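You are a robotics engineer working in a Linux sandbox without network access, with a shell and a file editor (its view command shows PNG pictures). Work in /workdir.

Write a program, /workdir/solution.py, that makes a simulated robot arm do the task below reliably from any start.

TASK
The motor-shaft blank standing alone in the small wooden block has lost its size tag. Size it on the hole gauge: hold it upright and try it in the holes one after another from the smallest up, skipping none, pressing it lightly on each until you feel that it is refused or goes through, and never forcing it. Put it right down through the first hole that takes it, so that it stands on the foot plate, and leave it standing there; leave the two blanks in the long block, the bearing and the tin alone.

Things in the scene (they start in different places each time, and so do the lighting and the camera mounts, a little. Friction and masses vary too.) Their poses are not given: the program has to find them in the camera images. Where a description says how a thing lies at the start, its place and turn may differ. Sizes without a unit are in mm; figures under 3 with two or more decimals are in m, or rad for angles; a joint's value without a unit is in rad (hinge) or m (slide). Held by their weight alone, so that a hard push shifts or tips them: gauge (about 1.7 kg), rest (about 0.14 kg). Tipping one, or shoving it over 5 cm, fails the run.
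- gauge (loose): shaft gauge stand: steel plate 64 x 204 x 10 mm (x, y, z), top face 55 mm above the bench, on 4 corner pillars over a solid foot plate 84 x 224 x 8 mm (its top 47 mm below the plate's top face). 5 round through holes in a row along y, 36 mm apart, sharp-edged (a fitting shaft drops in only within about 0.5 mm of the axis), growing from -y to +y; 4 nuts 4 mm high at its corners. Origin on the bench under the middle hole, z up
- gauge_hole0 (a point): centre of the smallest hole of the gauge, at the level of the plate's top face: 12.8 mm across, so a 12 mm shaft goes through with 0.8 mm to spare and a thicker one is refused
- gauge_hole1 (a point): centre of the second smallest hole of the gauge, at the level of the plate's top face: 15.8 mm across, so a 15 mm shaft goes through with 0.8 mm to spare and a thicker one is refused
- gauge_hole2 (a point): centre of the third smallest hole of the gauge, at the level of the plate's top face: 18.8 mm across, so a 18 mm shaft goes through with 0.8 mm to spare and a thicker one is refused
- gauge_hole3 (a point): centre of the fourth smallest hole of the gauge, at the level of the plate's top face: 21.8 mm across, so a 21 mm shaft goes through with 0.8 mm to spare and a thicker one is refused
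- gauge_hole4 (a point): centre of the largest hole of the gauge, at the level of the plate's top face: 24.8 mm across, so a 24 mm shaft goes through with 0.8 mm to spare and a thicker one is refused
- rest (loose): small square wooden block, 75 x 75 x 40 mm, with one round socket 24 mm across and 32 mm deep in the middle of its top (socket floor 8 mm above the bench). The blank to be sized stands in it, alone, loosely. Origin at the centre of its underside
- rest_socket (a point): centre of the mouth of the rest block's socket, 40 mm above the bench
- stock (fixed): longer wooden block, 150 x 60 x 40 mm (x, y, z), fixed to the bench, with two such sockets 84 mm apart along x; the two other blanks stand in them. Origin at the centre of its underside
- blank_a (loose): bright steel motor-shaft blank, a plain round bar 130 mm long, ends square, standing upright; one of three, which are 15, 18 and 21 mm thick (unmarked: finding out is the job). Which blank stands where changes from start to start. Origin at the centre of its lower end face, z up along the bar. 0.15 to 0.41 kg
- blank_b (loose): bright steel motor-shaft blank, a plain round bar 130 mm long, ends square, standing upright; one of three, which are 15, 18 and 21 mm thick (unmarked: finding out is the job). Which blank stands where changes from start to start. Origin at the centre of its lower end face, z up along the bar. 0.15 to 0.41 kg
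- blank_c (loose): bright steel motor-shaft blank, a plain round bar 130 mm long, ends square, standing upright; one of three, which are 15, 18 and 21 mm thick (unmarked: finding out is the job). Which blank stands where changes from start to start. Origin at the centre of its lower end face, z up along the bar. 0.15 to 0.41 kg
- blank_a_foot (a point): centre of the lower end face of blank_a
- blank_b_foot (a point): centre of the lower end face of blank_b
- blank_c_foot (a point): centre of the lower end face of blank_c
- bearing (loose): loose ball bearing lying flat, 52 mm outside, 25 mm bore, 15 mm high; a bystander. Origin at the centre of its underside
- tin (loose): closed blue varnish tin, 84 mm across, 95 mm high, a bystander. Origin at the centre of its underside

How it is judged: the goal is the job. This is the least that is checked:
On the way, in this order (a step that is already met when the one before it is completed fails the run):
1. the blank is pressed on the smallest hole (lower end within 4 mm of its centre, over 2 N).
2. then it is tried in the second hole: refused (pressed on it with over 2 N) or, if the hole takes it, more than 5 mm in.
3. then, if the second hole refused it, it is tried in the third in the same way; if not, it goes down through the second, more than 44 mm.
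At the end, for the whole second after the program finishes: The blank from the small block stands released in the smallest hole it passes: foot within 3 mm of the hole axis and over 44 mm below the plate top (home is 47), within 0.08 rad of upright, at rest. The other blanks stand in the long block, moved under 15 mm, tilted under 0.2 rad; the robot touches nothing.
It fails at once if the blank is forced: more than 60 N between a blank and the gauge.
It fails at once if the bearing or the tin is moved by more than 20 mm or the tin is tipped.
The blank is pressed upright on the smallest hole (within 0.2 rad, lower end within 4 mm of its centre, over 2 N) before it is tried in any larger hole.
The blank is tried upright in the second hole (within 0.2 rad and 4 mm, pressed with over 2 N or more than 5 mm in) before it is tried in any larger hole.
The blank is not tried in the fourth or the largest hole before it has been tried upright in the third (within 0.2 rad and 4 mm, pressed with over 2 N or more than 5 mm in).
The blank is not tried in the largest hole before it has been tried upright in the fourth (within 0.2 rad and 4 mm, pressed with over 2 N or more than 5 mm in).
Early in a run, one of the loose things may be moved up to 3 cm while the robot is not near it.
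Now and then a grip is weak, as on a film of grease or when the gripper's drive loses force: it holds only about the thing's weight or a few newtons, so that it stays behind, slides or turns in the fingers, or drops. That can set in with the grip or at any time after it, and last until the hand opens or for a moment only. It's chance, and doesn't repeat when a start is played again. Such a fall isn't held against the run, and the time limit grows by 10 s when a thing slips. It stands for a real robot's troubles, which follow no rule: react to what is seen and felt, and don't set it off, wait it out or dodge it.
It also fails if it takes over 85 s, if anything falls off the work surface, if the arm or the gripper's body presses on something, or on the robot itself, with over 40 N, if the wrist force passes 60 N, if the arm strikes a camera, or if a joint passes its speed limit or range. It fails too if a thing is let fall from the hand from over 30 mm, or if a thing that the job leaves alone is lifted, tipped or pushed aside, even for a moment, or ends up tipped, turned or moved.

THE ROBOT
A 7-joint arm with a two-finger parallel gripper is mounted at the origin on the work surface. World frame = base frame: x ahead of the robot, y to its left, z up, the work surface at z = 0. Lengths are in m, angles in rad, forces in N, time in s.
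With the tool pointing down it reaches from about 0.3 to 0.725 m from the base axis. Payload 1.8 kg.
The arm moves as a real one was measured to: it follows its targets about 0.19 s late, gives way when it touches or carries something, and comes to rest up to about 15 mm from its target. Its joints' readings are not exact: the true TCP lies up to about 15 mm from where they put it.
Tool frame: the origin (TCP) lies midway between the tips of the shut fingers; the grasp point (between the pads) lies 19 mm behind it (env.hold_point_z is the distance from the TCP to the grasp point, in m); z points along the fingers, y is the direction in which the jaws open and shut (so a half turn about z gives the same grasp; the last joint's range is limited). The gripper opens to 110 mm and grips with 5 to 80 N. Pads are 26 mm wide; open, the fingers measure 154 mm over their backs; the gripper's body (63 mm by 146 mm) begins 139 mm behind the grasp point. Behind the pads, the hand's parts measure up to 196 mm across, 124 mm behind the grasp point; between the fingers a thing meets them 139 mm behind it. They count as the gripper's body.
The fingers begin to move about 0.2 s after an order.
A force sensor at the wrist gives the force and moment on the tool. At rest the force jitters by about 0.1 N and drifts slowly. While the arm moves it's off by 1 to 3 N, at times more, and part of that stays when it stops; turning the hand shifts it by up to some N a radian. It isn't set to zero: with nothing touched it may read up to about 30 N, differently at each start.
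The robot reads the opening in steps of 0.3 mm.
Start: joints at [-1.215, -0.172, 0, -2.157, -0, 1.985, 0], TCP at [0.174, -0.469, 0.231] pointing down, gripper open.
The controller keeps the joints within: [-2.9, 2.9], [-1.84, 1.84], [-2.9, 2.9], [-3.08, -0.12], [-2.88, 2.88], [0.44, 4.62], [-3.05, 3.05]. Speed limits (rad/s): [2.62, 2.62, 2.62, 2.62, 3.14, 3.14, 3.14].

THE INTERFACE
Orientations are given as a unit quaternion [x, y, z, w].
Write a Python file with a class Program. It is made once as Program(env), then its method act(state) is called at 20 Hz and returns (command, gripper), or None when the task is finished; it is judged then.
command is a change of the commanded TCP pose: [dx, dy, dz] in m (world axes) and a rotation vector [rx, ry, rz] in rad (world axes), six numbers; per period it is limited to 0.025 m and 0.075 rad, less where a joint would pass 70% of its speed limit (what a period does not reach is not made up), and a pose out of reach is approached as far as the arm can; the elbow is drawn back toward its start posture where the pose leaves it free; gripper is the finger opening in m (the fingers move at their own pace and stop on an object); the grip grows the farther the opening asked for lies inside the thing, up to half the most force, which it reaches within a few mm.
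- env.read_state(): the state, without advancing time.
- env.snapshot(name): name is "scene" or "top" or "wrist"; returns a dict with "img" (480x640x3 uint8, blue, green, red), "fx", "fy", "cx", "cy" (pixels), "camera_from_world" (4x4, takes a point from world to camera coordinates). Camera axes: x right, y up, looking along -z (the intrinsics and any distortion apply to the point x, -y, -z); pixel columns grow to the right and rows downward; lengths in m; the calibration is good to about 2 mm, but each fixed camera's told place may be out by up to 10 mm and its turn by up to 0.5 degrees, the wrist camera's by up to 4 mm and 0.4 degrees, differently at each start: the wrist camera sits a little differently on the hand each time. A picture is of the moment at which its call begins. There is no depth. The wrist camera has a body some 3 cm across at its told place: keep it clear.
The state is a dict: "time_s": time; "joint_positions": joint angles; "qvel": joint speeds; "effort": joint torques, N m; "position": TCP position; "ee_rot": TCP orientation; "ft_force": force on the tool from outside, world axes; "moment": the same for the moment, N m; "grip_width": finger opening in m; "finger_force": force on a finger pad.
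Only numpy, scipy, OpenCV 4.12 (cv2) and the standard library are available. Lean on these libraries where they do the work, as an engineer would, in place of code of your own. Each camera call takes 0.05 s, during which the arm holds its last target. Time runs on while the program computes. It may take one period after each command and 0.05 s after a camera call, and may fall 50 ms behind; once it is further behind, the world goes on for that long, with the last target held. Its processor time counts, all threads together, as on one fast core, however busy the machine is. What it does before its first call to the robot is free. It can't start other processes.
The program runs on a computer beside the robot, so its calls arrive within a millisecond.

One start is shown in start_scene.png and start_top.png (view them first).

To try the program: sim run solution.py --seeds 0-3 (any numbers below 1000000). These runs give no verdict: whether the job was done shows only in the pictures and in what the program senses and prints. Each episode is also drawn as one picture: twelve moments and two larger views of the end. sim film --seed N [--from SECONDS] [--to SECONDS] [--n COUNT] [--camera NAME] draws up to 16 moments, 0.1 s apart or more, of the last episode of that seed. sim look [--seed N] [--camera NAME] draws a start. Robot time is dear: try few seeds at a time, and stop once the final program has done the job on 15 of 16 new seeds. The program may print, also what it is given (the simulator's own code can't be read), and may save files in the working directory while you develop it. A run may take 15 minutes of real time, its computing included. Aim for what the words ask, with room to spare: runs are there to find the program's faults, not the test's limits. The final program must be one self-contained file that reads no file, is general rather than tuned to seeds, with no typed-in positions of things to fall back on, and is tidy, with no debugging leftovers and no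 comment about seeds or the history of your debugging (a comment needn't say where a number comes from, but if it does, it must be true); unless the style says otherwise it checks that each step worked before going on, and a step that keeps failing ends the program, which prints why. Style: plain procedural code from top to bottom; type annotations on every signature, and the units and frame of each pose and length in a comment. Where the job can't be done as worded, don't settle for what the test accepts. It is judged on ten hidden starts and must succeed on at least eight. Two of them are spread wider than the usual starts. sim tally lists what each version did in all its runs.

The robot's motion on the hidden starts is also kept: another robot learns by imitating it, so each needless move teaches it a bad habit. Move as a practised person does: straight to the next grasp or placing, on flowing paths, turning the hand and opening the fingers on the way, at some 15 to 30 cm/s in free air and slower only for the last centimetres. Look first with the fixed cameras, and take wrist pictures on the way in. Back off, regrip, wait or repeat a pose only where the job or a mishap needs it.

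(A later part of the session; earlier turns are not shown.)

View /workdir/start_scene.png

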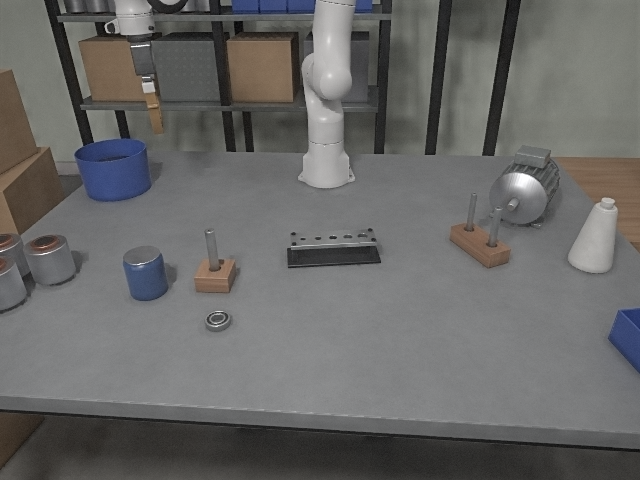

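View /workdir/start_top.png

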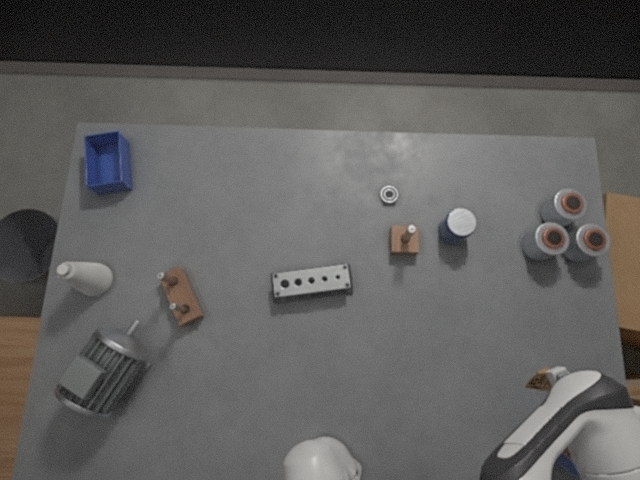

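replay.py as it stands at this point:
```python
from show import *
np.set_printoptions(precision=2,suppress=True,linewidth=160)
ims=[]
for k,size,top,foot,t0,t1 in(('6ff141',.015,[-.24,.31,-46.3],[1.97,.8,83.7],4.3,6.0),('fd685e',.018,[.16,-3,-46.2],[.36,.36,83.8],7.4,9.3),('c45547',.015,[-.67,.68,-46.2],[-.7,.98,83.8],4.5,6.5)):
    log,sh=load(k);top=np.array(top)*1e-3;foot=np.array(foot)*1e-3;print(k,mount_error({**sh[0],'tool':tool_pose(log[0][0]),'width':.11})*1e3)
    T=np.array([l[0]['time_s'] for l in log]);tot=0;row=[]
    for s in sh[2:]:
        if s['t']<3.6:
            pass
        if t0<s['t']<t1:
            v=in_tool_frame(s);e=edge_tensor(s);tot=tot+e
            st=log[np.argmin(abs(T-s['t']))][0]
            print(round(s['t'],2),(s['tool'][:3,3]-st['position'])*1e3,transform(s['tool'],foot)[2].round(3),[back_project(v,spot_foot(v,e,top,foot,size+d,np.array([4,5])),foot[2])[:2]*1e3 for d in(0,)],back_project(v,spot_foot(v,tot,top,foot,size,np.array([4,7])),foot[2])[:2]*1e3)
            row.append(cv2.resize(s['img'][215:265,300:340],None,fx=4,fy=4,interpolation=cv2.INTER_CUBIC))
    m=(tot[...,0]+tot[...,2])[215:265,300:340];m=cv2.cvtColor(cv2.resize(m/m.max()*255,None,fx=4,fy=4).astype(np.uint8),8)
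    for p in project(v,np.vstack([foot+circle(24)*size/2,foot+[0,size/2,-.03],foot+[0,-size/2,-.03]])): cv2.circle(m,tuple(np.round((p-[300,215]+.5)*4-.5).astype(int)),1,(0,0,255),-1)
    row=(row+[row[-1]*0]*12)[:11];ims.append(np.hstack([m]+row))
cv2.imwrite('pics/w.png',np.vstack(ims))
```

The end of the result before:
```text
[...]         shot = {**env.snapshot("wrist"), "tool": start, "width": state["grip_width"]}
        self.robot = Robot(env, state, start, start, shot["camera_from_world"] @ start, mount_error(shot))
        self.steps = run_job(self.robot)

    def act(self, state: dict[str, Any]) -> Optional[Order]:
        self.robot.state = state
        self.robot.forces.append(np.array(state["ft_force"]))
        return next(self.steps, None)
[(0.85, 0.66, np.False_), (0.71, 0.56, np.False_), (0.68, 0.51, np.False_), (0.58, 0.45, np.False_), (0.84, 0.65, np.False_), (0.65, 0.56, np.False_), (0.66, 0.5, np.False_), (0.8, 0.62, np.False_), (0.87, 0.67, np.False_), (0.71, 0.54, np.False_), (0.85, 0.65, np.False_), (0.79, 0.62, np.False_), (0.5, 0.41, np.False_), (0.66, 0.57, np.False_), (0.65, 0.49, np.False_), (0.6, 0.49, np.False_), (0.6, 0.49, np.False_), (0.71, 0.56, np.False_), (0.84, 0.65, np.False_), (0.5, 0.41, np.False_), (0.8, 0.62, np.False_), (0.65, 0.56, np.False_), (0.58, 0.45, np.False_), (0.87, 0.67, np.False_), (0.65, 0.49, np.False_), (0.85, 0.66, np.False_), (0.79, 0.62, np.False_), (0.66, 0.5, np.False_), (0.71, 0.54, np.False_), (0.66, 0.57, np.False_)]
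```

```bash
cd /workdir; grep -c DBG solution.py; sim run solution.py --seeds 100-107 | grep -v -e printed
```

```text
0
seed 100: ran (15.02 s, 0.07 s of it while the program computed)
  peaks (forces smoothed over 0.04 s; joint_speed as a share of its limit): {'wrist_N': 5.2, 'joint_speed': 0.2}
    The 12.8 mm hole refuses the blank.
    The 15.8 mm hole takes the blank; it stands there.
seed 101: ran (17.03 s, 0.08 s of it while the program computed)
  peaks (forces smoothed over 0.04 s; joint_speed as a share of its limit): {'wrist_N': 3.48, 'joint_speed': 0.23}
    The 12.8 mm hole refuses the blank.
    The 15.8 mm hole refuses the blank.
    The 18.8 mm hole takes the blank; it stands there.
seed 102: ran (19.47 s, 0.07 s of it while the program computed)
  peaks (forces smoothed over 0.04 s; joint_speed as a share of its limit): {'wrist_N': 4.35, 'joint_speed': 0.24}
    The 12.8 mm hole refuses the blank.
    The 15.8 mm hole refuses the blank.
    The 18.8 mm hole refuses the blank.
    The 21.8 mm hole takes the blank; it stands there.
seed 103: ran (20.87 s, 0.12 s of it while the program computed)
  peaks (forces smoothed over 0.04 s; joint_speed as a share of its limit): {'wrist_N': 4.26, 'joint_speed': 0.29}
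    The 12.8 mm hole refuses the blank.
    The 15.8 mm hole refuses the blank.
    The 18.8 mm hole refuses the blank.
    The 21.8 mm hole takes the blank; it stands there.
seed 104: ran (14.32 s, 0.07 s of it while the program computed)
  peaks (forces smoothed over 0.04 s; joint_speed as a share of its limit): {'wrist_N': 4.4, 'joint_speed': 0.2}
    The 12.8 mm hole refuses the blank.
    The 15.8 mm hole takes the blank; it stands there.
seed 105: ran (16.68 s, 0.08 s of it while the program computed)
  peaks (forces smoothed over 0.04 s; joint_speed as a share of its limit): {'wrist_N': 3.71, 'joint_speed': 0.22}
    The 12.8 mm hole refuses the blank.
    The 15.8 mm hole refuses the blank.
    The 18.8 mm hole takes the blank; it stands there.
seed 106: ran (17.27 s, 0.07 s of it while the program computed)
  peaks (forces smoothed over 0.04 s; joint_speed as a share of its limit): {'wrist_N': 6.88, 'joint_speed': 0.28}
    The 12.8 mm hole refuses the blank.
    The 15.8 mm hole refuses the blank.
    The 18.8 mm hole takes the blank; it stands there.
seed 107: ran (20.32 s, 0.07 s of it while the program computed)
  peaks (forces smoothed over 0.04 s; joint_speed as a share of its limit): {'wrist_N': 7.12, 'joint_speed': 0.24}
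    The 12.8 mm hole refuses the blank.
    The 15.8 mm hole refuses the blank.
    The 18.8 mm hole refuses the blank.
    The 21.8 mm hole takes the blank; it stands there.
seed 100 drawn, picture: /workdir/pics/film_73_100.png
seed 101 drawn, picture: /workdir/pics/film_73_101.png
seed 102 drawn, picture: /workdir/pics/film_73_102.png
seed 103 drawn, picture: /workdir/pics/film_73_103.png
seed 104 drawn, picture: /workdir/pics/film_73_104.png
seed 105 drawn, picture: /workdir/pics/film_73_105.png
seed 106 drawn, picture: /workdir/pics/film_73_106.png
seed 107 drawn, picture: /workdir/pics/film_73_107.png
8 run
```

View /workdir/pics/film_73_103.png

```bash
cd /workdir; sim run solution.py --seeds 108-115 | grep -v -e printed -e refuses
```

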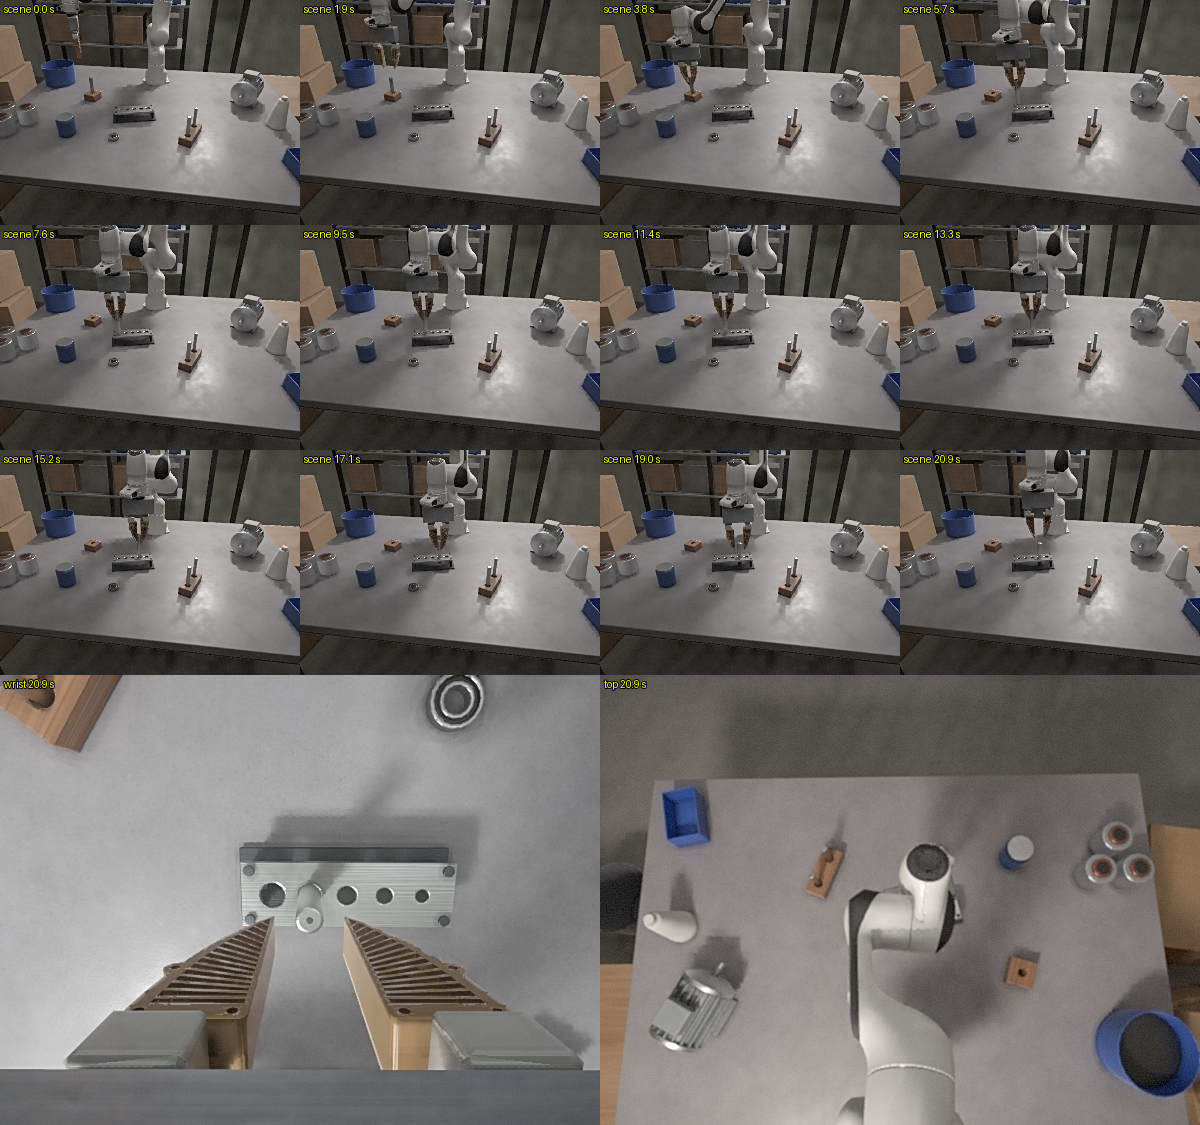

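```text
seed 108: ran (18.97 s, 0.07 s of it while the program computed)
  peaks (forces smoothed over 0.04 s; joint_speed as a share of its limit): {'wrist_N': 7.51, 'joint_speed': 0.22}
    The 21.8 mm hole takes the blank; it stands there.
seed 109: ran (20.52 s, 0.07 s of it while the program computed)
  peaks (forces smoothed over 0.04 s; joint_speed as a share of its limit): {'wrist_N': 3.65, 'joint_speed': 0.19}
    The 18.8 mm hole takes the blank; it stands there.
seed 110: ran (20.27 s, 0.07 s of it while the program computed)
  peaks (forces smoothed over 0.04 s; joint_speed as a share of its limit): {'wrist_N': 4.53, 'joint_speed': 0.21}
    The 21.8 mm hole takes the blank; it stands there.
seed 111: ran (22.12 s, 0.07 s of it while the program computed)
  peaks (forces smoothed over 0.04 s; joint_speed as a share of its limit): {'wrist_N': 4.23, 'joint_speed': 0.19}
    The grip has failed.
    The 21.8 mm hole takes the blank; it stands there.
seed 112: ran (19.22 s, 0.07 s of it while the program computed)
  peaks (forces smoothed over 0.04 s; joint_speed as a share of its limit): {'wrist_N': 3.75, 'joint_speed': 0.27}
    The 18.8 mm hole takes the blank; it stands there.
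seed 113: ran (19.72 s, 0.07 s of it while the program computed)
  peaks (forces smoothed over 0.04 s; joint_speed as a share of its limit): {'wrist_N': 4.9, 'joint_speed': 0.29}
    The 21.8 mm hole takes the blank; it stands there.
seed 114: ran (17.12 s, 0.07 s of it while the program computed)
  peaks (forces smoothed over 0.04 s; joint_speed as a share of its limit): {'wrist_N': 3.57, 'joint_speed': 0.3}
    The 18.8 mm hole takes the blank; it stands there.
seed 115: ran (14.46 s, 0.06 s of it while the program computed)
  peaks (forces smoothed over 0.04 s; joint_speed as a share of its limit): {'wrist_N': 3.85, 'joint_speed': 0.24}
    The 15.8 mm hole takes the blank; it stands there.
seed 108 drawn, picture: /workdir/pics/film_81_108.png
seed 109 drawn, picture: /workdir/pics/film_81_109.png
seed 110 drawn, picture: /workdir/pics/film_81_110.png
seed 111 drawn, picture: /workdir/pics/film_81_111.png
seed 112 drawn, picture: /workdir/pics/film_81_112.png
seed 113 drawn, picture: /workdir/pics/film_81_113.png
seed 114 drawn, picture: /workdir/pics/film_81_114.png
seed 115 drawn, picture: /workdir/pics/film_81_115.png
8 run
```

```bash
cd /workdir; python3 -c "
import cv2,numpy as np,glob
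ims=[]
for s in range(100,116):
    im=cv2.imread(glob.glob('pics/film_*_%d.png'%s)[0])
    ims.append(cv2.putText(np.hstack([cv2.resize(im[790:990,190:490],(240,160)),im[0:160,30:240],im[450:610,930:1140]]),str(s),(0,15),0,.6,(0,0,255),2))
ims+=[ims[0]*0]*2
cv2.imwrite('pics/w.png',np.vstack([np.hstack(ims[i*3:i*3+3]) for i in range(6)]))"; sim tally | tail -8
```

View /workdir/pics/w.png

```text
version 15, devw.py: 2 runs, on seeds 1,5; peak wrist force 5 N, highest fall 62 mm, largest shift of a thing to be left alone 0 mm
version 16, devw.py: 2 runs, on seeds 1,5; peak wrist force 9 N, highest fall 54 mm, largest shift of a thing to be left alone 0 mm
version 17, devw.py: 2 runs, on seeds 1,5; peak wrist force 5 N, highest fall 62 mm, largest shift of a thing to be left alone 0 mm
version 18, devw.py: 2 runs, on seeds 2,8; peak wrist force 5 N, highest fall 53 mm, largest shift of a thing to be left alone 0 mm
version 19, devw.py: 2 runs, on seeds 7,10; peak wrist force 4 N, highest fall 24 mm, largest shift of a thing to be left alone 0 mm
version 20, devw.py: 2 runs, on seeds 2,8; peak wrist force 6 N, highest fall 53 mm, largest shift of a thing to be left alone 0 mm
version 21, devw.py: 1 runs, on seeds 7; peak wrist force 4 N, highest fall 45 mm, largest shift of a thing to be left alone 0 mm
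version 22, solution.py as it stands: 16 runs, on seeds 100-115; peak wrist force 8 N, highest fall 0 mm, largest shift of a thing to be left alone 0 mm
```

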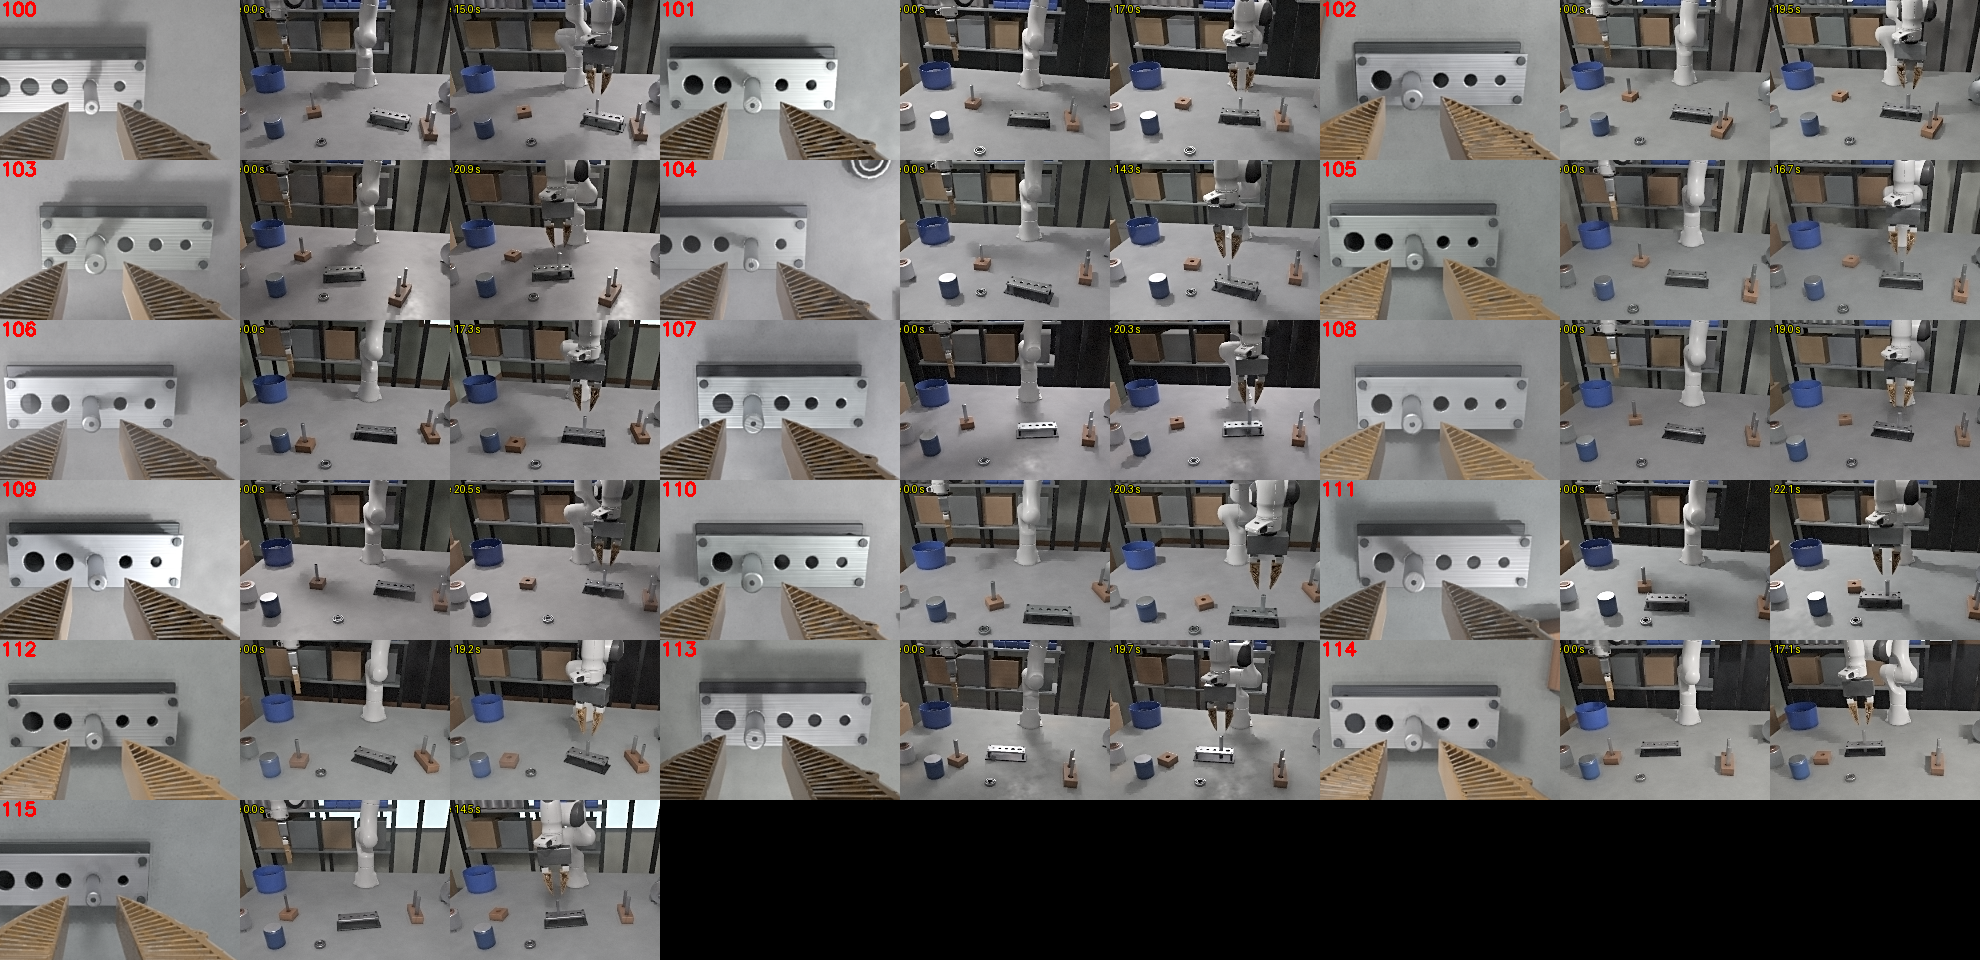

